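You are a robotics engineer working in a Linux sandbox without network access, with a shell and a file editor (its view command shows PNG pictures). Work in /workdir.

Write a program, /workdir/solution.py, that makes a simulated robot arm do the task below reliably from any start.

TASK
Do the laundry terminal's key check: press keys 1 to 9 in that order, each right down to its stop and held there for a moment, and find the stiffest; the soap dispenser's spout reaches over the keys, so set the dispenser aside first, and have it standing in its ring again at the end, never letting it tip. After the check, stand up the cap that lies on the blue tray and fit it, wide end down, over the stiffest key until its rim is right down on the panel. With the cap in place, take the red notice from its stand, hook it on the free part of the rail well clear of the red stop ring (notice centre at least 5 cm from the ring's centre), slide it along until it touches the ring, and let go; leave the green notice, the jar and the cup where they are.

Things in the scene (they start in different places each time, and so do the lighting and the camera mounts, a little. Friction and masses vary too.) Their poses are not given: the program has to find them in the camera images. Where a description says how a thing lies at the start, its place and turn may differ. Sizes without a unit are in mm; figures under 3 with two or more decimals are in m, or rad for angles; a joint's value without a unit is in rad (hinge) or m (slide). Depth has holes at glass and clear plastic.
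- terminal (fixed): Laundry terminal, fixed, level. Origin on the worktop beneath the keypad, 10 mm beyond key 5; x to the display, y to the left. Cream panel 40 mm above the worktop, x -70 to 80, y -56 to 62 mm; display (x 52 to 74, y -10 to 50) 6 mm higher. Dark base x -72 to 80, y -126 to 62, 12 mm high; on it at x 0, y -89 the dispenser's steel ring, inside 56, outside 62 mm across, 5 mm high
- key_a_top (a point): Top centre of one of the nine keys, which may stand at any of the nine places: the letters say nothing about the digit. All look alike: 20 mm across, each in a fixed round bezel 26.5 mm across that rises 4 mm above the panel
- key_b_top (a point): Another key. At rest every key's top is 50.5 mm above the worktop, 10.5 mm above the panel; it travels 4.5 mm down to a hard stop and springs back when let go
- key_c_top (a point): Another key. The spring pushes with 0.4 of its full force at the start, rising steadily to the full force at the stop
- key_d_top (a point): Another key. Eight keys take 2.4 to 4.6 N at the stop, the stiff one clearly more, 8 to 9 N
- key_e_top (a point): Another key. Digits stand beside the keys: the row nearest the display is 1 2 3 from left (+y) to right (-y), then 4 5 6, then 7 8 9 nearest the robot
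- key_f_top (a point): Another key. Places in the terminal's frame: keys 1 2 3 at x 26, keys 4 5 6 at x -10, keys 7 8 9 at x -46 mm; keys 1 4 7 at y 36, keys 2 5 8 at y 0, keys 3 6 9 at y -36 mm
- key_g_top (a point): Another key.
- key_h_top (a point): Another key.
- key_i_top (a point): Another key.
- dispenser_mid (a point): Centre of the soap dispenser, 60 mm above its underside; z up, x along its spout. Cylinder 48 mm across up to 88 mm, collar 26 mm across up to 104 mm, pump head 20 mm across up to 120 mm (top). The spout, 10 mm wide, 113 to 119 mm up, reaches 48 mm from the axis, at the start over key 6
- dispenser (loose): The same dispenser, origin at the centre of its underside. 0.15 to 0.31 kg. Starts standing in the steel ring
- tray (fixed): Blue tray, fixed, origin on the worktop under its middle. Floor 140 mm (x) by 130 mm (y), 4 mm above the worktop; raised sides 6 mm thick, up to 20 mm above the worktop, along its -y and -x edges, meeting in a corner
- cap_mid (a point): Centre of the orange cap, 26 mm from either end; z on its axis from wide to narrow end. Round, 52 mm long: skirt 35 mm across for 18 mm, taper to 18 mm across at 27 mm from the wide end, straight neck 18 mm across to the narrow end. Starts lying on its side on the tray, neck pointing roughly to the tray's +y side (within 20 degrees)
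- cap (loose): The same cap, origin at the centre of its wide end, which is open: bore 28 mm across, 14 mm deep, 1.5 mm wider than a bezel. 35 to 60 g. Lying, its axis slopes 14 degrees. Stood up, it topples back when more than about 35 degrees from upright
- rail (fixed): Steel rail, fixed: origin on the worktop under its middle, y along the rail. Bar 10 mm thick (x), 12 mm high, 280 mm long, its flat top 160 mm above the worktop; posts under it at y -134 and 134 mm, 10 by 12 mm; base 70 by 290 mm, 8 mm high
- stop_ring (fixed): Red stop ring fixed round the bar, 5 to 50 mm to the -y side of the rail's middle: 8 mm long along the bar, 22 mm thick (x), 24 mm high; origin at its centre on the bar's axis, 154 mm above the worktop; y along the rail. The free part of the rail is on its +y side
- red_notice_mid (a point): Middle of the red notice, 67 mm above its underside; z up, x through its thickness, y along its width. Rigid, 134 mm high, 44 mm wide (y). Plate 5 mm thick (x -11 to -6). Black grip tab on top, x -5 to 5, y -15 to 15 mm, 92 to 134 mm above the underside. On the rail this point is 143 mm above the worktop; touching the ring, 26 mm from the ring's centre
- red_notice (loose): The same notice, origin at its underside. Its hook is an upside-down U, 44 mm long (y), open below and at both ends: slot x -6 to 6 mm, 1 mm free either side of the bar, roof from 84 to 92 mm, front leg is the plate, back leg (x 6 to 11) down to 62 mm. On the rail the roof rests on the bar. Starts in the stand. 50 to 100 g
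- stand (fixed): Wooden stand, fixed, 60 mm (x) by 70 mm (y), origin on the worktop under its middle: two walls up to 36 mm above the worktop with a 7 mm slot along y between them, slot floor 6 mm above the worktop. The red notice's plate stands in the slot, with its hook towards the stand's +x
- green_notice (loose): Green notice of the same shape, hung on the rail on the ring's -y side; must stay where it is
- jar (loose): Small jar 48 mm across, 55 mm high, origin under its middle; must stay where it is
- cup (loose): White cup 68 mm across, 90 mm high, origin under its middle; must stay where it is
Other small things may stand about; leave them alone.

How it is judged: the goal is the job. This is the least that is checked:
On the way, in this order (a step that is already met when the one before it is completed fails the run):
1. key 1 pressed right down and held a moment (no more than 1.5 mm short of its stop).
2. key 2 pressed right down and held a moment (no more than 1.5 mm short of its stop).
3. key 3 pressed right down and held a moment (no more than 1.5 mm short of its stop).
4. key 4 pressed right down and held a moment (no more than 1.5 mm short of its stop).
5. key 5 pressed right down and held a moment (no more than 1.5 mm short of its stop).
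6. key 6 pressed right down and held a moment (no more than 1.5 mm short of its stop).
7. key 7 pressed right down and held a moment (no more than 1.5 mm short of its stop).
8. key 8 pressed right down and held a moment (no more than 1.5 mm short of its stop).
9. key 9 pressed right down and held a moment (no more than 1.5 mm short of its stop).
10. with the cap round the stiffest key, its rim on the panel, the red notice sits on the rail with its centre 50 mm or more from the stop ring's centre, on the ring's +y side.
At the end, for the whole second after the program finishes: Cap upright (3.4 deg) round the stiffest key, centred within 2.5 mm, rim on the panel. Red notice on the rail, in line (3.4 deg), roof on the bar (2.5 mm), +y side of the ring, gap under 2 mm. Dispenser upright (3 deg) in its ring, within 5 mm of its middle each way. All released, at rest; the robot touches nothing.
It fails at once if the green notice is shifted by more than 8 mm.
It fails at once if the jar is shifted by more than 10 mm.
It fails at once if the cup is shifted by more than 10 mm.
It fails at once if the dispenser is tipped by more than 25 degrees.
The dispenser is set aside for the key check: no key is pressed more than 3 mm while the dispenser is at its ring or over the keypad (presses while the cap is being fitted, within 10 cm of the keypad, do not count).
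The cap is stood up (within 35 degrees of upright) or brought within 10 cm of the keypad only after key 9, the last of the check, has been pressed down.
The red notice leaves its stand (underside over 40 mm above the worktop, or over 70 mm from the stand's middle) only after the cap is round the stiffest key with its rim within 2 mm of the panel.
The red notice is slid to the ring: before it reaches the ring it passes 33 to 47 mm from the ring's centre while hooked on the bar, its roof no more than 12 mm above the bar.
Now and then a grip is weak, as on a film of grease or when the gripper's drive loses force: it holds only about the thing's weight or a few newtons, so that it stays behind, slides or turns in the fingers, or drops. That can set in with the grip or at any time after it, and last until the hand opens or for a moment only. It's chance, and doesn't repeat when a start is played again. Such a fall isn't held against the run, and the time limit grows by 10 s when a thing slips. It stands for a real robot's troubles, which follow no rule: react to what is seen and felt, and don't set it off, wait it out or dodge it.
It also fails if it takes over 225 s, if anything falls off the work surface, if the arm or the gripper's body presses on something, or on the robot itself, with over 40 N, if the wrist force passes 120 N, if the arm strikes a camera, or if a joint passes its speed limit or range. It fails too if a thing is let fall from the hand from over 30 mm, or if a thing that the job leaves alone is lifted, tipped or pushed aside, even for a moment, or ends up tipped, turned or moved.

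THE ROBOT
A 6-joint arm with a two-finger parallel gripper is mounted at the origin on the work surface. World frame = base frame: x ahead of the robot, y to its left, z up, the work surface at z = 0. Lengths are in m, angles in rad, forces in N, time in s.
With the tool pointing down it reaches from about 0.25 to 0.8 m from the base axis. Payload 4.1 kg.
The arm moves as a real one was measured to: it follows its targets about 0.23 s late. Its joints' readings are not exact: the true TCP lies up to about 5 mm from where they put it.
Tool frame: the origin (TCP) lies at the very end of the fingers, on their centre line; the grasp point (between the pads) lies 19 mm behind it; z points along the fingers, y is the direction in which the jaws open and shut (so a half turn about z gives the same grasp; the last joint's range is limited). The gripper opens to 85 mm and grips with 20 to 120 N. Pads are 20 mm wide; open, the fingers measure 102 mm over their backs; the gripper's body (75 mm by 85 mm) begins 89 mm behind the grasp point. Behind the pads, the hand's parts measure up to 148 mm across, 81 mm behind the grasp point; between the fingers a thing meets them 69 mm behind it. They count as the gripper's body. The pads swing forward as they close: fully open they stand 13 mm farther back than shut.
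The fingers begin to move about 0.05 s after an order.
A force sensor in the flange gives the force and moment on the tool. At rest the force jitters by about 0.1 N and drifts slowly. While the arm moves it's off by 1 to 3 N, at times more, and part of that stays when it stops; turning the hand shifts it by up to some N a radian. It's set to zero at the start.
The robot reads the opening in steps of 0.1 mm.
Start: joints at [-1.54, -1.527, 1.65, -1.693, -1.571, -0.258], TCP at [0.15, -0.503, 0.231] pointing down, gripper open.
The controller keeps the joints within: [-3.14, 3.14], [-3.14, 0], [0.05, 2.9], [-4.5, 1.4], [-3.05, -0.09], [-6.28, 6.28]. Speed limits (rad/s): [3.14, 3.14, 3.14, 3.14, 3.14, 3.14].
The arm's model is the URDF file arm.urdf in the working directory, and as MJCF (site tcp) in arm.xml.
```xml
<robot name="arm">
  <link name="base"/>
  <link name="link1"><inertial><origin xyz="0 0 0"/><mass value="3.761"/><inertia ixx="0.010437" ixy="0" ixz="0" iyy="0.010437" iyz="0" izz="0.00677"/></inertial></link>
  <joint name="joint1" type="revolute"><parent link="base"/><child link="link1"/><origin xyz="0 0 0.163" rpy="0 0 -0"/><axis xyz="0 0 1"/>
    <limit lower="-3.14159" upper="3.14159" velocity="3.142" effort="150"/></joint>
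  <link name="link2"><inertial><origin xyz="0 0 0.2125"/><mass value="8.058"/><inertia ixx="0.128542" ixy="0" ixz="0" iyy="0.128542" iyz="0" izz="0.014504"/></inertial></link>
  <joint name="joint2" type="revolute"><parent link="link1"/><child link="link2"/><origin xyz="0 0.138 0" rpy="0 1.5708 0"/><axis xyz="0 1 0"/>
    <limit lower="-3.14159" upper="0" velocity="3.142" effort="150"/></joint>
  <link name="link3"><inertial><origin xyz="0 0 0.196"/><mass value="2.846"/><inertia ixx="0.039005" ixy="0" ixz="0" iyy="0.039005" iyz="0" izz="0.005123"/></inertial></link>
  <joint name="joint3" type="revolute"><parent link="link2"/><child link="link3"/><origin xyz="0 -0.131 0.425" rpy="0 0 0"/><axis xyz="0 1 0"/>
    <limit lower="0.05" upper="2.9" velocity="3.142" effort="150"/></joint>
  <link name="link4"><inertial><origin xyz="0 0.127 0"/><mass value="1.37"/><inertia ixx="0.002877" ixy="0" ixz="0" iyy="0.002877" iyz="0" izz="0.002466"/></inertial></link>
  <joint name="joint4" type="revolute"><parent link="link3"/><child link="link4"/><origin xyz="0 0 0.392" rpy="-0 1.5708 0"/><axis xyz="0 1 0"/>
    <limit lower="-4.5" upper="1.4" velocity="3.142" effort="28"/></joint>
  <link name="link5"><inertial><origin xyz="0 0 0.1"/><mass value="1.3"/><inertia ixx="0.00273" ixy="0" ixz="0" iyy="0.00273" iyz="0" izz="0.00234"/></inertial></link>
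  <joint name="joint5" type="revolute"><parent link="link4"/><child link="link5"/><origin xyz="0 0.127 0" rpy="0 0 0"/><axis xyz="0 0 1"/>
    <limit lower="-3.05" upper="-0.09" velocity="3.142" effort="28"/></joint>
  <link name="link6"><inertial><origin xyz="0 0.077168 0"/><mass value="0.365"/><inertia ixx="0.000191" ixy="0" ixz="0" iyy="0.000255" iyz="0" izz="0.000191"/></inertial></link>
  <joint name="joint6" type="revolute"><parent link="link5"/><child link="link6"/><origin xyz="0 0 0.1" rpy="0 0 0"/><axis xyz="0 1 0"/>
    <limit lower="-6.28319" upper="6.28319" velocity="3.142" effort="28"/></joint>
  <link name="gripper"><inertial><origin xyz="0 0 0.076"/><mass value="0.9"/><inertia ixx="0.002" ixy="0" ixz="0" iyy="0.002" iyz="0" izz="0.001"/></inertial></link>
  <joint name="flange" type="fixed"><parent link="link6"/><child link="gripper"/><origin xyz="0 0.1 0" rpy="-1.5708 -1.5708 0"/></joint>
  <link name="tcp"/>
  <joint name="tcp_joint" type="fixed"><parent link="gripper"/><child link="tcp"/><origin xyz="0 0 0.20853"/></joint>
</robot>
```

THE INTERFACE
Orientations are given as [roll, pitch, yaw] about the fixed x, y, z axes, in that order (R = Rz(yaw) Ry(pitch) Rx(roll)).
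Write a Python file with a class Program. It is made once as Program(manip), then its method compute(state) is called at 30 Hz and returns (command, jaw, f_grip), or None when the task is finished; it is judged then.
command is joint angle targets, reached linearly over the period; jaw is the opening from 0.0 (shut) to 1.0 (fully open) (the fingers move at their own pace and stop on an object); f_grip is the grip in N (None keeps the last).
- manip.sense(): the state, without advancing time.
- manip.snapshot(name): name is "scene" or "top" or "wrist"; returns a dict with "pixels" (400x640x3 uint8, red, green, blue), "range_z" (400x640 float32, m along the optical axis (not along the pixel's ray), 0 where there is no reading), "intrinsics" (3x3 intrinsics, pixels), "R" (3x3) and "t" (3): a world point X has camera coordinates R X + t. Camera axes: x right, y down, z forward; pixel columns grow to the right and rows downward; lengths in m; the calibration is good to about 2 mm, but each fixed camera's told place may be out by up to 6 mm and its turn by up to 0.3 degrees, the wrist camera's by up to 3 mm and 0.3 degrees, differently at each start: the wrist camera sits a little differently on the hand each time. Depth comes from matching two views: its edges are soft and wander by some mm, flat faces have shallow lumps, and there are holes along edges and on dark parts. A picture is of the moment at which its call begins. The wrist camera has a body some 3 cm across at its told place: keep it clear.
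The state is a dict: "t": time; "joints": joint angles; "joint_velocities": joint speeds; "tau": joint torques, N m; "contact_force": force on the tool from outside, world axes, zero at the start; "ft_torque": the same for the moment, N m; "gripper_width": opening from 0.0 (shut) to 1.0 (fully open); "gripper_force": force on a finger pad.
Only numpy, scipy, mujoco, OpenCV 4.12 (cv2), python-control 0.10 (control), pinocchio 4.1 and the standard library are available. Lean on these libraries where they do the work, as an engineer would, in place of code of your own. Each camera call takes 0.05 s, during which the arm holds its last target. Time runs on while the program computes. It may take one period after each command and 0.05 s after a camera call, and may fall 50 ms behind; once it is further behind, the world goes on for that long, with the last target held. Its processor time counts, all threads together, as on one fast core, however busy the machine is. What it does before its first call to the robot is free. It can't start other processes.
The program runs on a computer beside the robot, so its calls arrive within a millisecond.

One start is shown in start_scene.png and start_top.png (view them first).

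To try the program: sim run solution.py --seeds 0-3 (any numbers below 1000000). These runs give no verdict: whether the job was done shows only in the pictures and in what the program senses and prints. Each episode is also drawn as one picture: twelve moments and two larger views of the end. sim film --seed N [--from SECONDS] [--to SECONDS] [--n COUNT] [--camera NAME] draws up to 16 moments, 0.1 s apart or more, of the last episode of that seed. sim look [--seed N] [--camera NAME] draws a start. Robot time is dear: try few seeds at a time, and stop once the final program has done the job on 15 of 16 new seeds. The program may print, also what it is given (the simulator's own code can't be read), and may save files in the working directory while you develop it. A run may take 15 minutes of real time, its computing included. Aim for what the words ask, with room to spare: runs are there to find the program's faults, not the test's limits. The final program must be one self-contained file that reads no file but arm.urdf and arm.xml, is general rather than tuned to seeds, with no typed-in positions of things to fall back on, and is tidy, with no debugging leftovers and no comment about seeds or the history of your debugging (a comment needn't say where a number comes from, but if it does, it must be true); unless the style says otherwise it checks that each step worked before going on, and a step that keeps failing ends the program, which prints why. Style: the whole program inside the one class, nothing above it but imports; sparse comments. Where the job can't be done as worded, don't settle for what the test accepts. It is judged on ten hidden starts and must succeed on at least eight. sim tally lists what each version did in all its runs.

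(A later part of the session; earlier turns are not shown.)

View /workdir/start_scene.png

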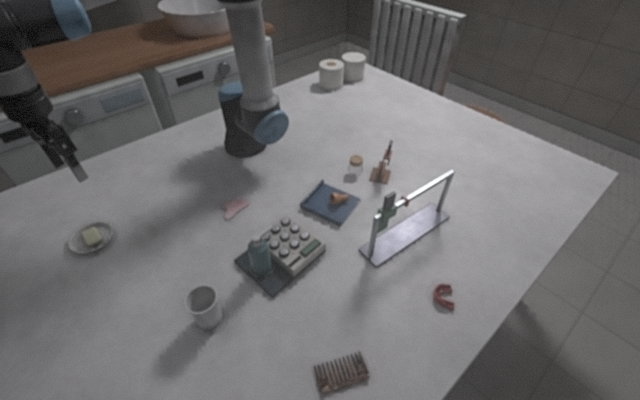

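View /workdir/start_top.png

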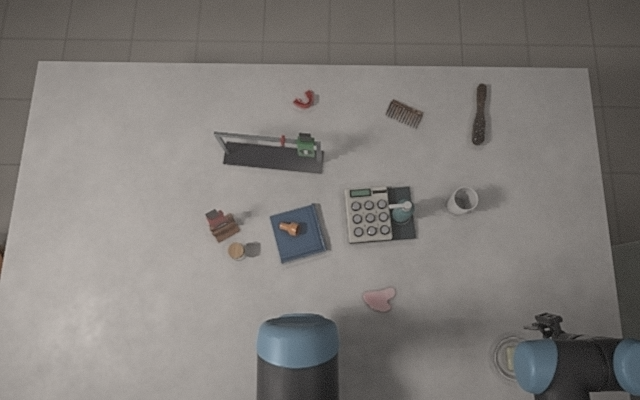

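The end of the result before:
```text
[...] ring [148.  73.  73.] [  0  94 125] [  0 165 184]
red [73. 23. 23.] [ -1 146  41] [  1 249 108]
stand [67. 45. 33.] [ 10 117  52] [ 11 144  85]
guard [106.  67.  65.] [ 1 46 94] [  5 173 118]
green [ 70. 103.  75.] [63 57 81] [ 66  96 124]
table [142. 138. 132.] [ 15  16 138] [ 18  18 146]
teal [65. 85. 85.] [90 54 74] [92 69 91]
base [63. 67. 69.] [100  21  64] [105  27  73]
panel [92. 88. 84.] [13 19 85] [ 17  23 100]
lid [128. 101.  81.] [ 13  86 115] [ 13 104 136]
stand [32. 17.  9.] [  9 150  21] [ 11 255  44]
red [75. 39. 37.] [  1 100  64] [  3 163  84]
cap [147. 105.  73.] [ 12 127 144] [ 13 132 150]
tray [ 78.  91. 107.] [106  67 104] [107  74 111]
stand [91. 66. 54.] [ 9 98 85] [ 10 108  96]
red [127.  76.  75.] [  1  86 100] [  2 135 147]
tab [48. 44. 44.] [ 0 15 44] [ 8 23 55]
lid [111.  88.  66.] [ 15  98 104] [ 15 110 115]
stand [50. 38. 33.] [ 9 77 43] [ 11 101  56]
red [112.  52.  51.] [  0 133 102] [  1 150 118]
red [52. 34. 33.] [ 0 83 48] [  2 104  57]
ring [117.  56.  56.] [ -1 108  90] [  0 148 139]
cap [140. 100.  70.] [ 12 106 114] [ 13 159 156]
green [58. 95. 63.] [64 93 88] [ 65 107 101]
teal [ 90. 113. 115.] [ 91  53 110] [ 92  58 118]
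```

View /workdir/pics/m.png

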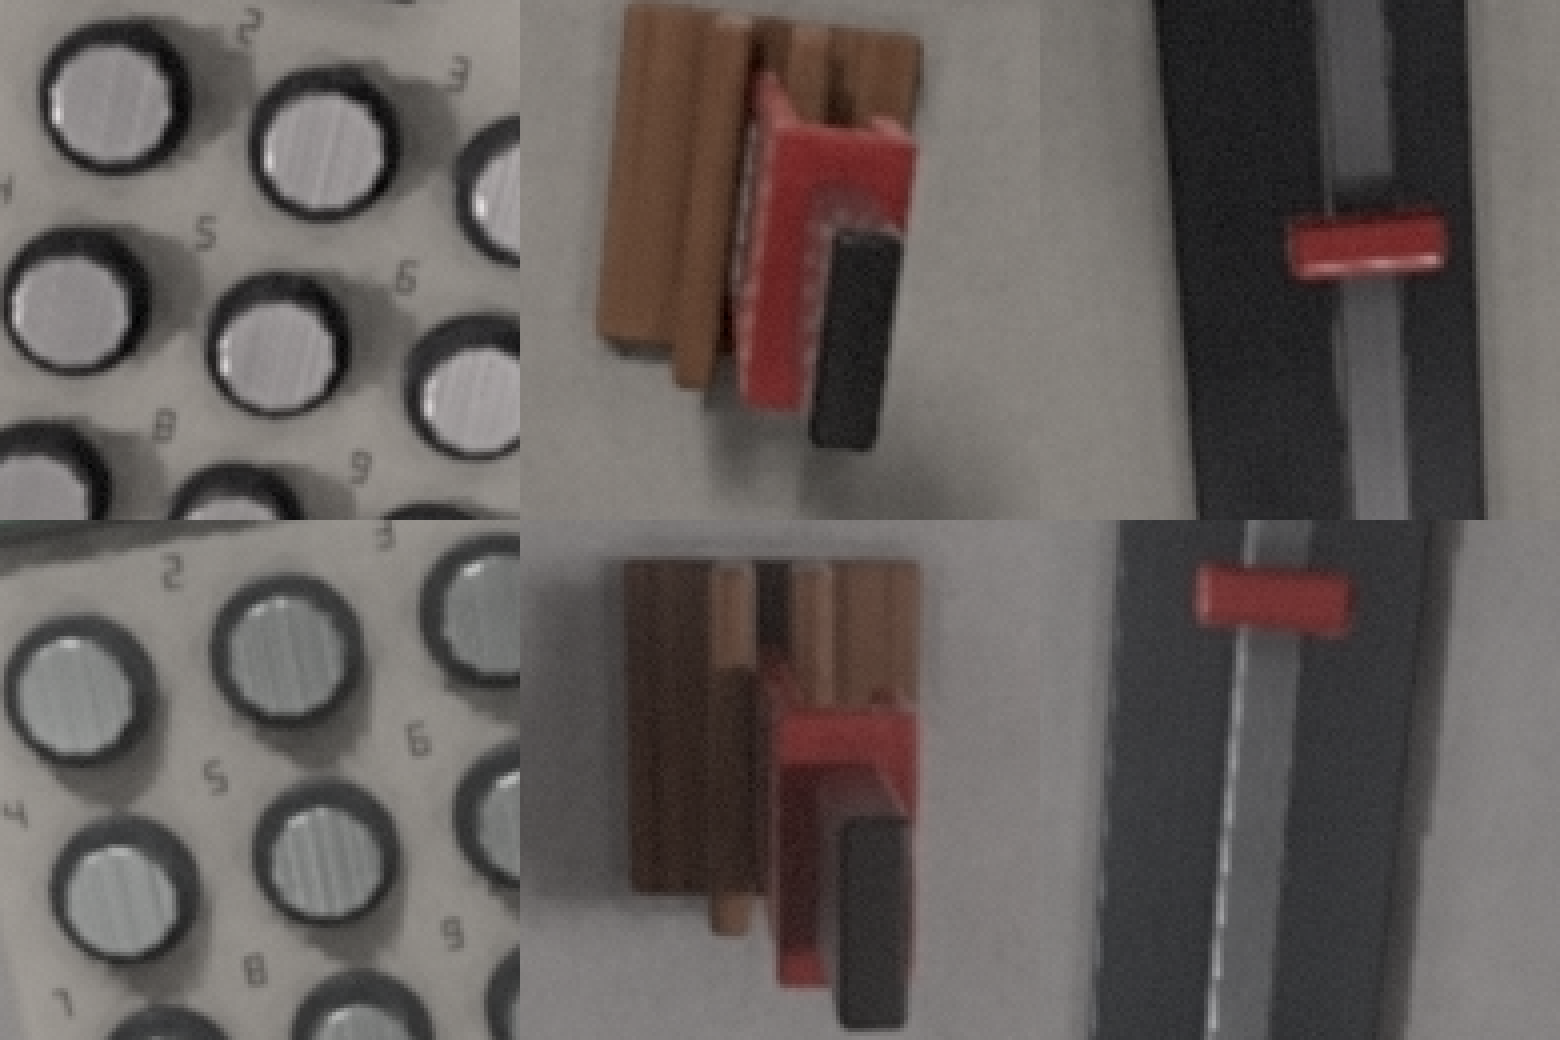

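```bash
cd /workdir; mkdir -p src; cat > src/a_head.py <<'E'
from itertools import product
from types import SimpleNamespace

import cv2
import mujoco
import numpy as np
from numpy.linalg import inv, norm
from scipy import ndimage
from scipy.optimize import least_squares
from scipy.spatial import ConvexHull, KDTree


class Program:
    """Key check, cap fitting and notice hanging. Poses are 4x4; every step is a generator run at 30 Hz."""

    class Setback(Exception):
        """A step went wrong and may be tried again."""

    class Failure(Exception):
        """The job cannot go on."""

    DT = 1 / 30
    LEAD = 0.09
    UP = np.array([0.0, 0.0, 1.0])
    KEYS = np.array([[x, y, 0.040] for x in (0.026, -0.010, -0.046) for y in (0.036, 0.0, -0.036)])
    SEAT = np.array([0.0, -0.089, 0.012])
    # Hue, hue tolerance and least saturation, on OpenCV's scales.
    COLOURS = {"red": (0, 5, 75), "orange": (13, 5, 85), "blue": (106, 8, 65),
               "teal": (92, 9, 45), "green": (66, 14, 55)}

    def __init__(self, manip):
        cv2.setNumThreads(1)
        self.manip = manip
        self.model = mujoco.MjModel.from_xml_path("arm.xml")
        self.data = mujoco.MjData(self.model)
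        box, turned = self.box, self.turned
        self.cap = self.shape([turned((17.5, 0), (17.5, 18), (9, 27)), turned((9, 20), (9, 52))], [1, 0, -1], "orange")
        self.dispenser = self.shape([turned((24, 0), (24, 86), (20, 88))], [-2, 1, 1], "teal",
                                    [turned((13, 80), (13, 104)), turned((10, 100), (10, 120)),
                                     box((0, 48), (-5, 5), (113, 119))])
        self.notice = self.shape([box((-11, -6), (-22, 22), (0, 92)), box((-11, 11), (-22, 22), (84, 92)),
                                  box((6, 11), (-22, 22), (62, 92))], [1, -2, 1], "red",
                                 [box((-5, 5), (-15, 15), (92, 134))])
        self.stop = self.shape([box((-11, 11), (-4, 4), (-12, 12))], [1, -2, 1], "red")
        self.bezels = self.shape([turned((13.25, 0), (13.25, 4)) + key for key in self.KEYS], [-0.3, -0.4, -0.3], None)
        self.state = self.q = None
        self.jaw, self.grip = 1.0, 40.0
        self.mount = np.eye(4)
        self.held = None
        self.steps = self.job()

    def compute(self, state):
        self.state = state
        if self.q is None:
            self.q = np.array(state["joints"])
        before = self.q
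        try:
            next(self.steps)
        except StopIteration:
            return None
        except (self.Failure, self.Setback) as reason:
            self.say(f"stopped: {reason}")
            return None
        # Leading the target cancels part of the servo lag.
        return self.q + (self.q - before) * self.LEAD / self.DT, self.jaw, self.grip

    def say(self, text):
        print(f"[{self.state['t']:5.1f} s] {text}")

    # ---- Geometry

    @staticmethod
    def pose(position=(0, 0, 0), turn=(0, 0, 0)):
        T = np.eye(4)
        T[:3, :3], T[:3, 3] = cv2.Rodrigues(np.array(turn, float))[0], position
        return T

    def upright(self, position, yaw):
        return self.pose(position, (0, 0, yaw))

    def down(self, position, yaw):
        return self.upright(position, yaw) @ np.diag([1.0, -1.0, -1.0, 1.0])

    def raised(self, T, height):
        return self.pose(height * self.UP) @ T

    @staticmethod
    def apply(T, points):
        return np.asarray(points) @ T[:3, :3].T + T[:3, 3]

    @staticmethod
    def heading(vector):
        return np.arctan2(vector[1], vector[0])

    @staticmethod
    def tilt(T):
        return np.degrees(np.arccos(np.clip(T[2, 2], -1, 1)))

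    @staticmethod
    def main_axis(points):
        return np.r_[np.linalg.eigh(np.cov(points[:, :2].T))[1][:, 1], 0]

    @staticmethod
    def box(*spans_mm):
        return np.array(list(product(*spans_mm))) / 1000

    @staticmethod
    def turned(*profile_mm):
        angles = np.linspace(0, 2 * np.pi, 32, endpoint=False)
        return np.array([[r * np.cos(a), r * np.sin(a), z] for r, z in profile_mm for a in angles]) / 1000

    @staticmethod
    def shape(coloured, contrast, colour, plain=()):
        """A union of convex parts. `contrast` mixes RGB so that the coloured parts come out bright."""
        parts = [*coloured, *plain]
        faces = [np.unique(ConvexHull(part).equations.round(7), axis=0) for part in parts]
        return SimpleNamespace(parts=parts, faces=faces, coloured=len(coloured), colour=colour,
                               contrast=np.float32(contrast), corners=np.vstack(parts))

    def distance(self, shape, T, points):
        local = self.apply(inv(T), points)
        return np.min([(local @ f[:, :3].T + f[:, 3]).max(1) for f in shape.faces], axis=0)

    def fk(self, q):
        self.data.qpos[:] = q
        mujoco.mj_kinematics(self.model, self.data)
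        T = np.eye(4)
        T[:3, :3], T[:3, 3] = self.data.site_xmat[0].reshape(3, 3), self.data.site_xpos[0]
        return T

    def ik(self, T, q):
        J = np.zeros((6, 6))
        low, high = self.model.jnt_range.T
        for _ in range(25):
            now = self.fk(q)
            error = np.r_[T[:3, 3] - now[:3, 3], cv2.Rodrigues(T[:3, :3] @ now[:3, :3].T)[0].ravel()]
            if np.abs(error[:3]).max() < 2e-6 and np.abs(error[3:]).max() < 2e-5:
                return q if np.all((q > low + 0.15) & (q < high - 0.15)) else None
            mujoco.mj_comPos(self.model, self.data)
            mujoco.mj_jacSite(self.model, self.data, J[:3], J[3:], 0)
            step = J.T @ np.linalg.solve(J @ J.T + 1e-6 * np.eye(6), error)
            q = q + step * min(1, 0.4 / np.abs(step).max())
        return None

    @property
    def tcp(self):
        return self.fk(self.state["joints"])

    @property
    def target(self):
        return self.fk(self.q)

    @property
    def opening(self):
        return 0.085 * self.state["gripper_width"]

E
cat > src/b_vision.py <<'E'
    # ---- Vision

    def picture(self, camera="wrist"):
        shot = self.manip.snapshot(camera)
        told = np.eye(4)
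        told[:3, :3], told[:3, 3] = shot["R"], shot["t"]
        view = SimpleNamespace(K=np.array(shot["intrinsics"]), eye=inv(told), tcp=self.tcp, opening=self.opening)
        if camera == "wrist":
            view.eye = view.tcp @ self.mount @ inv(view.tcp) @ view.eye
        depth = np.where(shot["range_z"] > 0, shot["range_z"], np.nan)
        rows, cols = np.ogrid[:depth.shape[0], :depth.shape[1]]
        rays = [(cols - view.K[0, 2]) / view.K[0, 0], (rows - view.K[1, 2]) / view.K[1, 1], 1]
        view.cloud = self.apply(view.eye, np.stack([ray * depth for ray in rays], -1))
        worktop = np.abs(view.cloud[::4, ::4, 2]) < 0.015
        if camera != "wrist":
            view.cloud[..., 2] -= np.median(view.cloud[::4, ::4, 2][worktop])
        if camera == "top":
            grey = np.median(shot["pixels"][::4, ::4][worktop], axis=0)
            self.white = np.float32(grey.mean() / grey)
        view.rgb = shot["pixels"] * self.white
        view.hsv = cv2.cvtColor(cv2.blur(view.rgb, (3, 3)).clip(0, 255).astype(np.uint8), cv2.COLOR_RGB2HSV)
        return view

    def coloured(self, view, colour):
        hue, tolerance, saturation = self.COLOURS[colour]
        h, s, v = cv2.split(view.hsv)
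        return (np.abs((h.astype(np.int16) - hue + 90) % 180 - 90) <= tolerance) & (s > saturation) & (v > 25)

    @staticmethod
    def blobs(mask, least, bridge=3):
        joined = cv2.dilate(mask.astype(np.uint8), np.ones((bridge, bridge), np.uint8))
        labels = cv2.connectedComponents(joined)[1] * mask
        sizes = np.bincount(labels.ravel())[1:]
        return [labels == i + 1 for i in np.argsort(-sizes)[:6] if sizes[i] >= least]

    def project(self, view, points):
        p = self.apply(inv(view.eye), points) @ view.K.T
        return p[:, :2] / np.maximum(p[:, 2:], 0.01)

    def finger_mask(self, view):
        half = 500 * view.opening
        end = 4 - 13 * (view.opening / 0.085) ** 2
        mask = np.zeros(view.hsv.shape[:2], np.uint8)
        for side, part in product((1, -1), (self.box((-13, 13), (half - 1.5, half + 11), (-50, end)),
                                            self.box((-22, 22), (half - 8, 76), (-110, end - 42)))):
            corners = self.project(view, self.apply(view.tcp, part * [1, side, 1]))
            cv2.fillConvexPoly(mask, cv2.convexHull(np.int32(corners)), 1)
        return mask

    def edges(self, view, shape, T, reach):
        """Pair points of the model's outline with the strongest image edge within `reach` pixels."""
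        flat = [self.project(view, self.apply(T, part)).astype(np.float32) for part in shape.parts]
        hulls = [cv2.convexHull(f, returnPoints=False).ravel() for f in flat]
        outlines = [f[hull] for f, hull in zip(flat, hulls)]
        points, normals = [], []
        for i in range(shape.coloured):
            others = [o for j, o in enumerate(outlines) if j != i
                      and np.all(o.min(0) < flat[i].max(0) + 2) and np.all(o.max(0) > flat[i].min(0) - 2)]
            for a, b in zip(hulls[i], np.roll(hulls[i], -1)):
                along = flat[i][b] - flat[i][a]
                length = max(float(norm(along)), 1e-6)
                normal = np.array([along[1], -along[0]]) / length
                count = min(int(length / 5) + 1, 20)
                for s in (np.arange(count) + 0.5) / count:
                    outside = tuple(map(float, flat[i][a] + s * along + 2.5 * normal))
                    if all(cv2.pointPolygonTest(o, outside, True) < -1.5 for o in others):
                        points.append((1 - s) * shape.parts[i][a] + s * shape.parts[i][b])
                        normals.append(normal)
        points, normals = np.reshape(points, (-1, 3)), np.reshape(normals, (-1, 2))
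        pixels = self.project(view, self.apply(T, points))
        offsets = np.arange(-reach - 2, reach + 2.1, 0.25)
        lines = (pixels[:, None] + offsets[:, None] * normals[:, None]).transpose(2, 0, 1)[::-1]
        profiles = ndimage.map_coordinates(view.rgb @ shape.contrast, lines, order=1, mode="nearest")
        fall = -4 * ndimage.gaussian_filter1d(profiles, 3, axis=1, order=1)
        best = fall.argmax(1)
        hidden = ndimage.map_coordinates(self.finger_mask(view), pixels.T[::-1], order=0, cval=1) > 0
        found = ~hidden & (fall.max(1) > 3) & (np.abs(offsets[best]) <= reach)
        matches = pixels + offsets[best, None] * normals
        return SimpleNamespace(points=points[found], normals=normals[found], pixels=matches[found],
                               share=found.sum() / max((~hidden).sum(), 1))

    def edge_errors(self, view, T, edges):
        return ((self.project(view, self.apply(T, edges.points)) - edges.pixels) * edges.normals).sum(1)

    def fit(self, views, shape, T, surface=(), free=(0, 1, 2, 3, 4, 5), reaches=(8, 4, 2)):
        """Refine a pose on outlines and depth points. Returns it with the share of the outline that was found."""
        free, middle = list(free), self.pose(shape.corners.mean(0))
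        surface = np.reshape(surface, (-1, 3))
        surface = surface[::len(surface) // 200 + 1]

        def moved(x):
            step = np.zeros(6)
            step[free] = x
            return T @ middle @ self.pose(step[:3] * 1e-3, step[3:] * 0.02) @ inv(middle)

        def errors(x):
            guess = moved(x)
            parts = [self.edge_errors(view, guess, e) * 4 / reach for view, e in zip(views, pairs)]
            if len(surface):
                parts.append(self.distance(shape, guess, surface) / (0.0015 if reach else 0.004))
            return np.concatenate([*parts, 0.1 * x])

        for reach in reaches:
            pairs = [self.edges(view, shape, T, reach) for view in views if reach]
            T = moved(least_squares(errors, np.zeros(len(free)), loss="cauchy", x_scale=5, max_nfev=12, ftol=1e-3).x)
        return T, np.mean([e.share for e in pairs])

    def surface(self, view, mask):
        points = view.cloud[cv2.erode(mask.astype(np.uint8), np.ones((5, 5), np.uint8)) > 0]
        return points[np.isfinite(points[:, 2])]

    def refit(self, view, shape, T, slack=0.008, **options):
        points = self.surface(view, self.coloured(view, shape.colour) & (self.finger_mask(view) == 0))[::3]
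        return self.fit([view], shape, T, points[self.distance(shape, T, points) < slack], **options)

    def overlap(self, view, shape, T, mask):
        drawn = np.zeros(mask.shape, np.uint8)
        for part in shape.parts[:shape.coloured]:
            cv2.fillConvexPoly(drawn, cv2.convexHull(np.int32(self.project(view, self.apply(T, part)).round())), 1)
        drawn = drawn > self.finger_mask(view)
        return np.count_nonzero(drawn & mask) / np.count_nonzero(drawn | mask)

    def recognise(self, view, shape, mask, attitudes):
        """The pose that best explains a coloured blob, starting from a list of attitudes, and its score."""
        points = self.surface(view, mask)
        if len(points) < 30:
            return None, 0
        middle = np.vstack(shape.parts[:shape.coloured]).mean(0)
        ray = np.median(points, axis=0) - view.eye[:3, 3]
        centre = view.eye[:3, 3] + ray * (1 + 0.008 / norm(ray))
        starts = [self.pose(centre) @ attitude @ self.pose(-middle) for attitude in attitudes]
        starts.sort(key=lambda T: 40 * np.abs(self.distance(shape, T, points[::8])).mean()
                    - self.overlap(view, shape, T, mask))
        best = None, 0
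        for start in starts[:4]:
            T, share = self.fit([view], shape, start, points, reaches=(0, 8, 4, 2))
            score = share * self.overlap(view, shape, T, mask) * np.mean(np.abs(self.distance(shape, T, points)) < 0.004)
            if score > best[1]:
                best = T, score
            if score > 0.75:
                break
        return best

    def panel_pose(self, view, near=None):
        z = view.cloud[..., 2]
        level = (z > 0.029) & (z < 0.060) & (norm(view.cloud[..., :2], axis=-1) > 0.2)
        size = 2 * int(0.008 * view.K[0, 0] / view.eye[2, 3]) + 1
        solid = cv2.morphologyEx(level.astype(np.uint8), cv2.MORPH_CLOSE, np.ones((5, 5), np.uint8))
        solid = cv2.morphologyEx(solid, cv2.MORPH_OPEN, cv2.getStructuringElement(cv2.MORPH_ELLIPSE, (size, size)))
        bottle = view.cloud[self.coloured(view, "teal") & (z > 0.03) & (z < 0.14)]
        for blob in self.blobs((solid > 0) & level, 500):
            centre, sides, angle = cv2.minAreaRect(np.float32(view.cloud[blob][:, :2]))
            if abs(min(sides) - 0.118) > 0.025 or abs(max(sides) - 0.150) > 0.025:
                continue
            poses = [self.upright([*centre, 0], np.radians(angle + turn)) @ self.pose((-0.005, -0.003, 0))
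                     for turn in (0, 90, 180, 270)]
            if near is not None:
                return min(poses, key=lambda T: norm(T - near))
            votes = [np.sum(norm((bottle - self.apply(T, self.SEAT))[:, :2], axis=1) < 0.04) for T in poses]
            if max(votes) > 10:
                return poses[np.argmax(votes)]
        raise self.Setback("the terminal is not in sight")

    def calibrate(self, views):
        """Solve for the terminal's pose and the wrist camera's mount from views at several turns of the hand."""
        pairs = []
        for view in views:
            T, share = self.fit([view], self.bezels, self.panel_pose(view, self.terminal), free=(0, 1, 2, 5),
                                reaches=(6, 3))
            if share < 0.5:
                raise self.Setback("the keys are not in sight")
            pairs.append(self.edges(view, self.bezels, T, 2))

        def unpack(x):
            x = x * np.repeat([0.002, 0.004, 0.005, 0.004], 3) * np.r_[np.ones(11), 5]
            lens = self.pose((inv(views[0].tcp) @ views[0].eye)[:3, 3])
            return lens @ self.pose(x[:3], x[3:6]) @ inv(lens), T @ self.pose(x[6:9], x[9:])

        def errors(x):
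            mount, terminal = unpack(x)
            return np.concatenate([x] + [self.edge_errors(v, v.tcp @ inv(mount) @ inv(v.tcp) @ terminal, e)
                                         for v, e in zip(views, pairs)])

        mount, self.terminal = unpack(least_squares(errors, np.zeros(12), loss="soft_l1", max_nfev=15).x)
        self.mount = mount @ self.mount
        for view in views:
            shift = view.tcp @ mount @ inv(view.tcp)
            view.eye, view.cloud = shift @ view.eye, self.apply(shift, view.cloud)

    def stop_pose(self, view, guess):
        """The stop ring's pose, with y along the free part of the bar."""
        local = self.apply(inv(guess), view.cloud)
        top = (np.abs(local[..., 0]) < 0.03) & (np.abs(local[..., 2] - 0.006) < 0.014) & (self.finger_mask(view) == 0)
        red = view.cloud[top & self.coloured(view, "red") & (np.abs(local[..., 1]) < 0.06)]
        if len(red) < 30:
            raise self.Setback("the stop ring is not in sight")
        centre = np.median(red, axis=0)
        ahead = (view.cloud - centre) @ guess[:3, 1]
        bar = view.cloud[top & (ahead > 0.012) & (ahead < 0.135)]
        if len(bar) < 200:
            raise self.Setback("the rail is not in sight")
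        height = np.percentile(bar[:, 2], 65)
        along = self.main_axis(bar[bar[:, 2] > height - 0.003])
        along *= np.sign(along @ guess[:3, 1])
        T = self.upright([*centre[:2], height - 0.006], self.heading(along) - np.pi / 2)
        T, share = self.fit([view], self.stop, T, free=(0, 1))
        if share < 0.5:
            raise self.Setback("the stop ring does not look right")
        return T

E
cat > off.py <<'E'
import pickle,numpy as np,cv2,glob,time
np.set_printoptions(precision=4,suppress=True,linewidth=160)
src=''.join(open(f).read() for f in sorted(glob.glob('src/*.py')))
if 'def job' not in src: src+='    def job(self): yield\n'
exec(compile(src,'solution.py','exec'))
class M:
    def snapshot(s,n): return s.c
def mk():
    p=Program(M());return p
def see(p,c):
    p.manip.c=c;p.state=c['st']
    if 'mount' in c: p.mount=c['mount']
    return p.picture(c['name'])
def draw(p,v,items,crop=None,z=3):
    im=cv2.resize(v.rgb[...,::-1].clip(0,255).astype('u1'),None,fx=z,fy=z,interpolation=cv2.INTER_CUBIC)
    for sh,T in items:
        for part in sh.parts:
            u=(p.project(v,p.apply(T,part))+.5)*z-.5
            cv2.polylines(im,[cv2.convexHull(np.int32(u.round()))],True,(0,255,0),1)
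    if crop:
        c=p.project(v,p.apply(items[0][1],items[0][0].corners)).mean(0)*z
        im=cv2.getRectSubPix(im,(crop,crop),tuple(map(float,c)))
    return im
def ps(T): return '%s rot %s'%((T[:3,3]*1000).round(1),np.degrees(cv2.Rodrigues(T[:3,:3])[0].ravel()).round(2))
E
cat > t1.py <<'E'
from off import *
rows=[]
for f in ('p_636429','p_54120'):
    log,S=pickle.load(open(f'data/{f}.pkl','rb'));p=mk();top=see(p,S[0]);W=S[2:]
    p.terminal=p.panel_pose(top);print(ps(p.terminal))
    t=time.time();V=[see(p,W[i]) for i in (1,2,4)];print(time.time()-t)
    for v in V: T=p.panel_pose(v,p.terminal);print(ps(T),ps(p.fit([v],p.bezels,T,free=(0,1,2,5))[0]))
    t=time.time();p.calibrate(V);print(time.time()-t,'mount',ps(p.mount),'term',ps(p.terminal))
    for i in range(6):
        v=see(p,W[i]);T,s=p.fit([v],p.bezels,p.terminal,free=(0,1,2,5),reaches=(4,2));e=p.edge_errors(v,T,p.edges(v,p.bezels,T,2))
        L=p.apply(inv(p.terminal),v.cloud);m=(abs(L[...,0])<.065)&(abs(L[...,1])<.055)&(abs(L[...,2]-.04)<.003)
        print(ps(T),s,e.mean(),e.std(),np.median(L[m][:,2]),ps(p.fit([v],p.bezels,p.terminal,free=(0,1),reaches=(4,2))[0]))
    r=[draw(p,V[0],[(p.bezels,p.terminal)],480)]
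    for v in V:
        T,s=p.refit(v,p.dispenser,p.terminal@p.upright(p.SEAT,np.pi/2),free=(0,1));print('disp',ps(inv(p.terminal)@T),s)
    att=[np.eye(4)]+[p.upright((0,0,0),a)@p.pose(turn=(0,np.radians(104),0)) for a in np.arange(12)*np.pi/6]
    for i in (6,7,14,15):
        v=see(p,W[i])
        for b in p.blobs(p.coloured(v,'orange'),300):
            t=time.time();T,s=p.recognise(v,p.cap,b,att)
            if s: print('cap',i,T[:3,3],T[:3,2],p.tilt(T),s,time.time()-t)
            if i==7 and s>.5: r.append(draw(p,v,[(p.cap,T)],480))
    for i in (9,10,11,12):
        v=see(p,W[i]);b=p.blobs(p.coloured(v,'red')&(v.cloud[...,2]>.04)&(v.cloud[...,2]<.12),100)[0];c=np.median(v.cloud[b],0)
        near=norm(v.cloud[...,:2]-c[:2],axis=-1)<.04;tab=v.cloud[near&(v.cloud[...,2]>.125)&(v.cloud[...,2]<.15)]
        for s in (1,-1):
            T0=p.upright([*tab[:,:2].mean(0),.006],p.heading(p.main_axis(tab))+s*np.pi/2)
            P=p.surface(v,near&(v.cloud[...,2]>.04)&(v.cloud[...,2]<.15))
            T,sh=p.fit([v],p.notice,T0,P);print('note',i,ps(T),round(p.tilt(T),1),round(sh,2),np.abs(p.distance(p.notice,T,P)).mean())
            if i==11 and T[0,0]>0:r.append(draw(p,v,[(p.notice,T)],480))
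    g=p.upright({'p_636429':[.596,.22,.154],'p_54120':[.665,.07,.154]}[f],0.05)
    for i in (13,14,15):
        try: print('stop',ps(p.stop_pose(see(p,W[i]),g)))
        except Exception as e: print(e)
    rows.append(np.hstack(r))
cv2.imwrite('pics/m.png',np.vstack(rows))
E
OMP_NUM_THREADS=1 python t1.py
```

View /workdir/pics/m.png

```text
[ 480.9 -197.8    0. ] rot [ 0.    0.   -8.67]
0.21631383895874023
[ 480.1 -191.4    0. ] rot [  0.     0.   -13.01] [ 480.7 -191.1    0.4] rot [  0.     0.   -12.67]
[ 484.1 -192.7    0. ] rot [  0.     0.   -12.69] [ 483.6 -191.1    0.4] rot [  0.     0.   -12.76]
[ 480.3 -187.2    0. ] rot [  0.     0.   -12.31] [ 480.3 -188.1    0.5] rot [  0.     0.   -12.71]
0.64158034324646 mount [ 0.5 -1.7  0.6] rot [-0.02  0.5   0.02] term [ 482.1 -189.4   -0.1] rot [  0.1    0.04 -12.74]
[ 483.3 -189.     0.3] rot [  0.1    0.04 -12.76] 0.9967320261437909 0.1295081957305119 0.2317745243825829 0.039576378994168965 [ 483.2 -189.    -0.1] rot [  0.1    0.04 -12.74]
[ 482.1 -189.4   -0.4] rot [  0.1    0.04 -12.74] 0.9869281045751634 0.20447019864901497 0.3573331388586857 0.03969513043449096 [ 482.1 -189.4   -0.1] rot [  0.1    0.04 -12.74]
[ 482.  -189.4   -0.2] rot [  0.1    0.04 -12.76] 0.9934640522875817 0.12499999970932678 0.2924488240969617 0.0396978975838663 [ 482.  -189.4   -0.1] rot [  0.1    0.04 -12.74]
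[ 482.1 -189.4   -0.3] rot [  0.1    0.04 -12.73] 0.9869281045751634 0.2011589386998033 0.36035805569390217 0.03968906190517231 [ 482.1 -189.4   -0.1] rot [  0.1    0.04 -12.74]
[ 482.  -189.3   -0.2] rot [  0.1    0.04 -12.74] 0.9640522875816994 0.13389830523064855 0.3521652980570638 0.03963037081483627 [ 482.  -189.3   -0.1] rot [  0.1    0.04 -12.74]
[ 483.2 -189.1    0.2] rot [  0.1    0.04 -12.77] 0.9967320261437909 0.10819672078046647 0.272688538536886 0.039593756227162186 [ 483.2 -189.1   -0.1] rot [  0.1    0.04 -12.74]
disp [ -1.9 -88.2  12. ] rot [ 0.  0. 90.] 0.7222222222222222
disp [ -1.5 -87.6  12. ] rot [ 0.  0. 90.] 0.7792207792207793
disp [ -1.7 -87.2  12. ] rot [ 0.  0. 90.] 0.96
cap 6 [0.4224 0.2689 0.0209] [-0.4458 -0.8847 -0.1363] 97.834574539872 0.05431195861946009 0.5674006938934326
cap 6 [0.6061 0.0029 0.0241] [ 0.9486 -0.2127 -0.2345] 103.5618785080545 0.7854785478547854 0.1437838077545166
cap 7 [0.6048 0.0026 0.0243] [ 0.9491 -0.217  -0.2284] 103.20275190940974 0.829324546952224 0.22780132293701172
cap 14 [0.4165 0.2714 0.0209] [-0.318  -0.9203 -0.2276] 103.15746385537221 0.0962661021975627 0.7853891849517822
cap 14 [0.6016 0.0021 0.0222] [ 0.9419 -0.2309 -0.244 ] 104.1227301012635 0.8170849861798437 0.1683955192565918
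cap 15 [0.4098 0.2704 0.0219] [-0.179  -0.9554 -0.2348] 103.58002753290425 0.1068924978532345 0.6765549182891846
note 9 [392.1 257.4   4.6] rot [  8.65  -2.06 167.98] 6.0 0.53 0.0009699665685828315
note 9 [391.5 257.1   4.7] rot [  1.29   6.07 -10.45] 6.2 0.78 0.000984519053916308
note 10 [395.8 255.8   4.9] rot [  4.28  -1.62 167.93] 3.1 0.67 0.0006526889770418641
note 10 [395.6 256.8   4.9] rot [  1.72   3.1  -12.09] 3.5 0.94 0.0006589416546094303
note 11 [395.3 255.7   4.6] rot [  4.94  -1.82 170.1 ] 3.5 0.56 0.0006652463879495961
note 11 [394.5 254.3   4.8] rot [ 0.39  3.73 -9.81] 3.7 0.55 0.0006110618162295872
note 12 [396.1 256.9   4.6] rot [  3.97  -1.89 169.64] 3.0 0.68 0.0008476956215436074
note 12 [395.7 255.9   4.6] rot [  0.68   2.91 -10.06] 3.0 0.59 0.0008525432018358435
stop [585.5 220.7 153.5] rot [0.   0.   8.31]
stop [585.4 220.3 153. ] rot [0.   0.   8.53]
stop [584.1 220.5 152.9] rot [0.   0.   8.24]
Traceback (most recent call last):
  File "/workdir/t1.py", line 5, in <module>
    p.terminal=p.panel_pose(top);print(ps(p.terminal))
               ~~~~~~~~~~~~^^^^^
  File "solution.py", line 318, in panel_pose
off.Program.Setback: the terminal is not in sight
```

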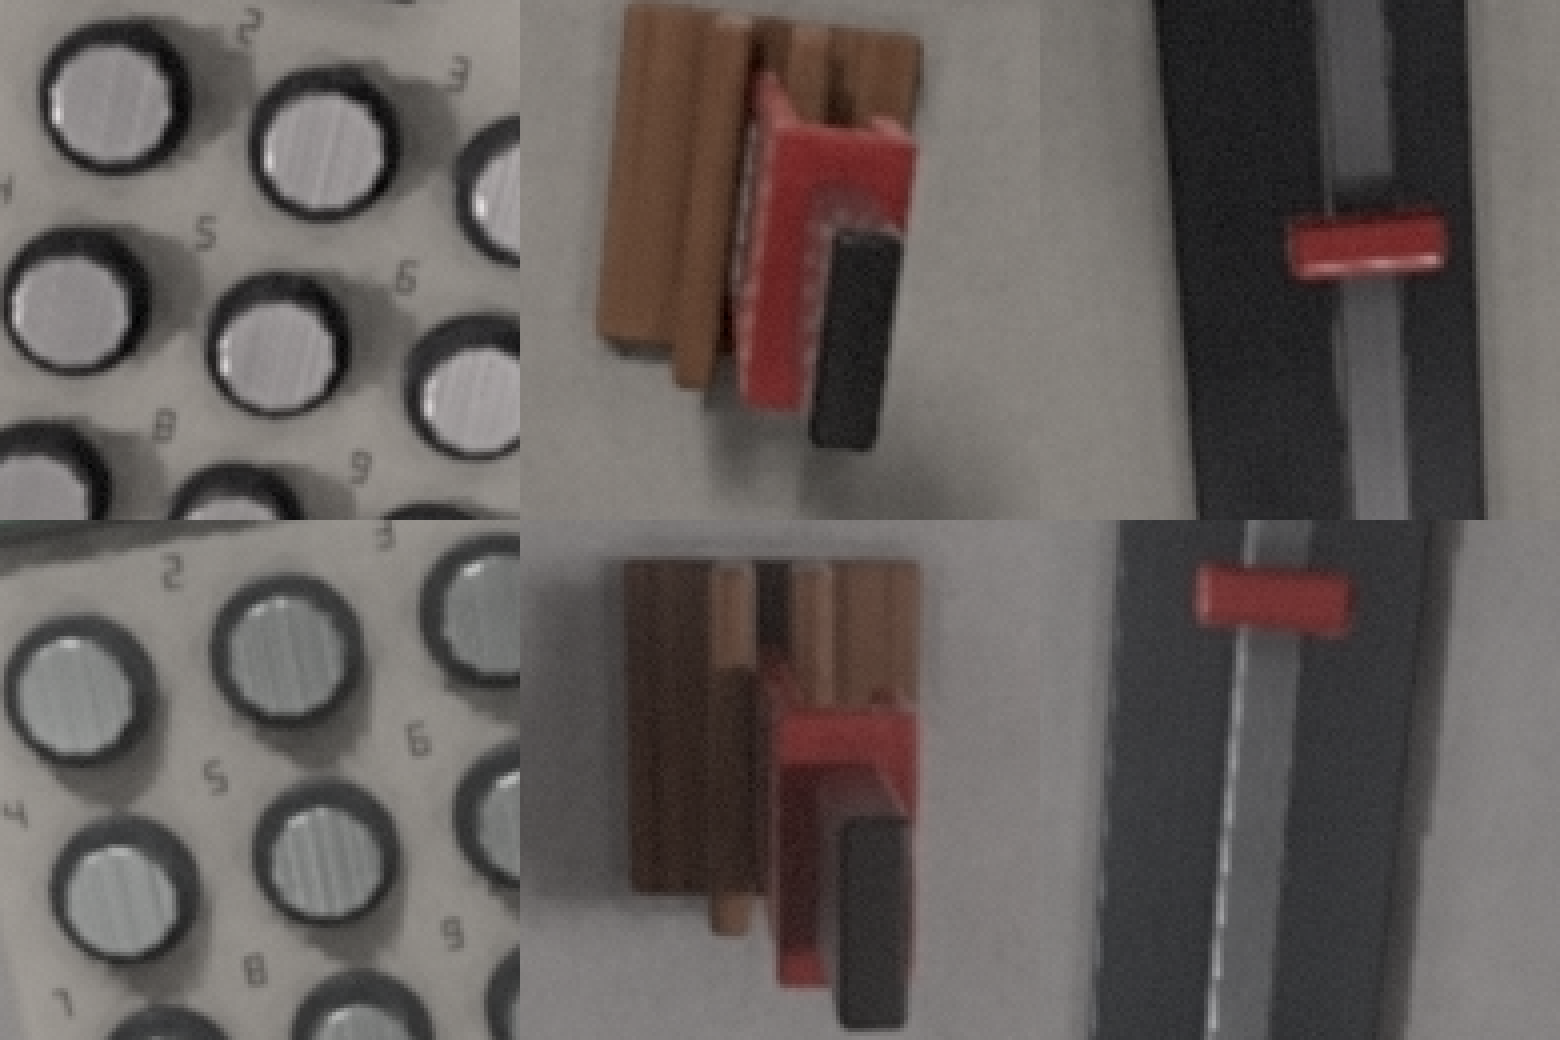

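```bash
cd /workdir; cat > t2.py <<'E'
from off import *
for f in ('p_636429','p_54120'):
    log,S=pickle.load(open(f'data/{f}.pkl','rb'));p=mk()
    for c in S[:2]:
      v=see(p,c);z=v.cloud[...,2];print(c['name'],p.white)
      for col in p.COLOURS:
        for b in p.blobs(p.coloured(v,col)&~(z<-.02)&~(z>.25),6): print(col,b.sum(),np.nanmedian(v.cloud[b],0),np.median(v.hsv[b],0))
      for b in p.blobs(ndimage.binary_opening((z>.029)&(z<.06),iterations=2),500):print(cv2.minAreaRect(np.float32(v.cloud[b][:,:2])))
E
python t2.py 2>/dev/null
```

```text
top [0.969  0.9903 1.0436]
red 176 [0.8258 0.0107 0.0065] [  1.  123.5  94. ]
red 139 [0.3968 0.2461 0.0802] [  1. 107. 101.]
red 22 [0.5932 0.2189 0.1468] [179.   99.   86.5]
orange 238 [0.3806 0.2377 0.0151] [10. 98. 96.]
orange 117 [ 0.6174 -0.0074  0.0224] [ 12. 118. 103.]
blue 1645 [ 0.5949 -0.0431  0.0035] [106. 100. 100.]
blue 106 [nan nan nan] [104.  75.  74.]
blue 66 [nan nan nan] [104.   75.  114.5]
blue 30 [nan nan nan] [105.  75.  85.]
blue 28 [nan nan nan] [105.  71. 160.]
blue 26 [nan nan nan] [104.  72. 119.]
teal 338 [ 0.4433 -0.2653  0.0409] [97.  63.5 72.5]
teal 68 [ 0.5115 -0.292   0.0139] [101.   50.   48.5]
teal 8 [nan nan nan] [101.   51.5 106. ]
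green 101 [0.5974 0.1252 0.163 ] [67. 71. 79.]
((0.48724281787872314, -0.1919037103652954), (0.11761077493429184, 0.15400543808937073), 78.4509048461914)
scene [0.969  0.9903 1.0436]
red 30 [0.8447 0.0001 0.0098] [178.   79.   83.5]
red 24 [0.8147 0.025  0.0084] [178.   77.5  78.5]
blue 1127 [ 0.5855 -0.053   0.0057] [107.  77. 113.]
blue 334 [ 0.2081 -0.0239  0.1874] [104.  68.  88.]
blue 225 [ 0.0242 -0.0264  0.2286] [105.  75. 124.]
blue 21 [nan nan nan] [106.  71. 105.]
teal 369 [ 0.4819 -0.2859  0.0673] [97. 52. 72.]
((0.48631739616394043, -0.1969316005706787), (0.12457545101642609, 0.15672138333320618), 75.98332214355469)
((0.11016568541526794, 2.0620412826538086), (1.1432894468307495, 0.06966891884803772), 1.014801025390625)
((-0.5613569617271423, -0.29181164503097534), (0.04199018329381943, 0.3343293070793152), 5.45638370513916)
((-0.5661996006965637, 0.1131758987903595), (0.37351277470588684, 0.08875171095132828), 76.74098205566406)
top [0.9724 1.     1.0292]
red 198 [0.5337 0.3787 0.071 ] [  1.  110.5  81. ]
red 140 [0.8153 0.0192 0.0061] [  1. 104. 110.]
red 8 [0.669  0.0764 0.1413] [  0.   82.5 101.5]
orange 260 [0.511  0.3763 0.0178] [ 10. 114.  52.]
orange 114 [0.4971 0.0651 0.0247] [ 13.  106.  125.5]
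orange 82 [0.3475 0.2474 0.0498] [ 16.  89. 132.]
orange 51 [ 0.8471 -0.5022  0.0141] [13. 90. 53.]
orange 8 [nan nan nan] [11.  95.5 57. ]
orange 6 [nan nan nan] [12.  98.5 33. ]
blue 1647 [0.4822 0.0664 0.0047] [105.  88.  98.]
blue 72 [nan nan nan] [103.  68. 132.]
blue 32 [nan nan nan] [103.   72.5 110. ]
blue 21 [nan nan nan] [103.  75.  67.]
teal 216 [ 0.5613 -0.2591  0.058 ] [92. 57. 61.]
teal 17 [ 0.6312 -0.2659  0.0165] [95. 48. 65.]
teal 14 [nan nan nan] [99.  53.  88.5]
green 63 [0.6557 0.0119 0.1628] [65. 70. 62.]
((0.571445107460022, -0.18830502033233643), (0.15197964012622833, 0.14398068189620972), 14.049773216247559)
scene [0.9724 1.     1.0292]
red 218 [0.8244 0.0179 0.0085] [179. 108. 108.]
red 121 [0.541  0.3725 0.0759] [178.  98. 103.]
red 14 [0.6696 0.073  0.1609] [177.  82.  87.]
orange 4775 [-0.8012 -0.207   0.1328] [10. 90. 70.]
orange 62 [0.54   0.3785 0.0138] [10.  90.5 94. ]
orange 49 [0.514 0.055 0.032] [ 13.  93. 119.]
orange 12 [-0.6217  0.3052  0.1227] [10.5 87.  89. ]
blue 1199 [0.4927 0.0539 0.0038] [106.  94.  98.]
blue 814 [ 0.2006 -0.0063  0.184 ] [104.  85. 135.]
blue 315 [ 0.0223 -0.0309  0.227 ] [104.  78.  75.]
blue 75 [nan nan nan] [104.  74. 114.]
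teal 793 [ 0.6015 -0.2769  0.0505] [97. 62. 89.]
teal 14 [-0.5822 -0.2041  0.0258] [101.   48.  101.5]
teal 12 [-0.5764 -0.2723  0.0238] [101.  48. 112.]
green 216 [0.6722 0.0004 0.1598] [71. 70. 99.]
((0.5752755403518677, -0.1806197315454483), (0.14839555323123932, 0.132056325674057), 15.327449798583984)
((0.40257638692855835, 1.5090268850326538), (0.9139856696128845, 0.06221016123890877), 1.3156025409698486)
((-0.5756866931915283, -0.30051296949386597), (0.041043851524591446, 0.3465242385864258), 4.205402374267578)
((-0.5852879285812378, 0.12026835978031158), (0.3720978796482086, 0.07361141592264175), 80.8309555053711)
```

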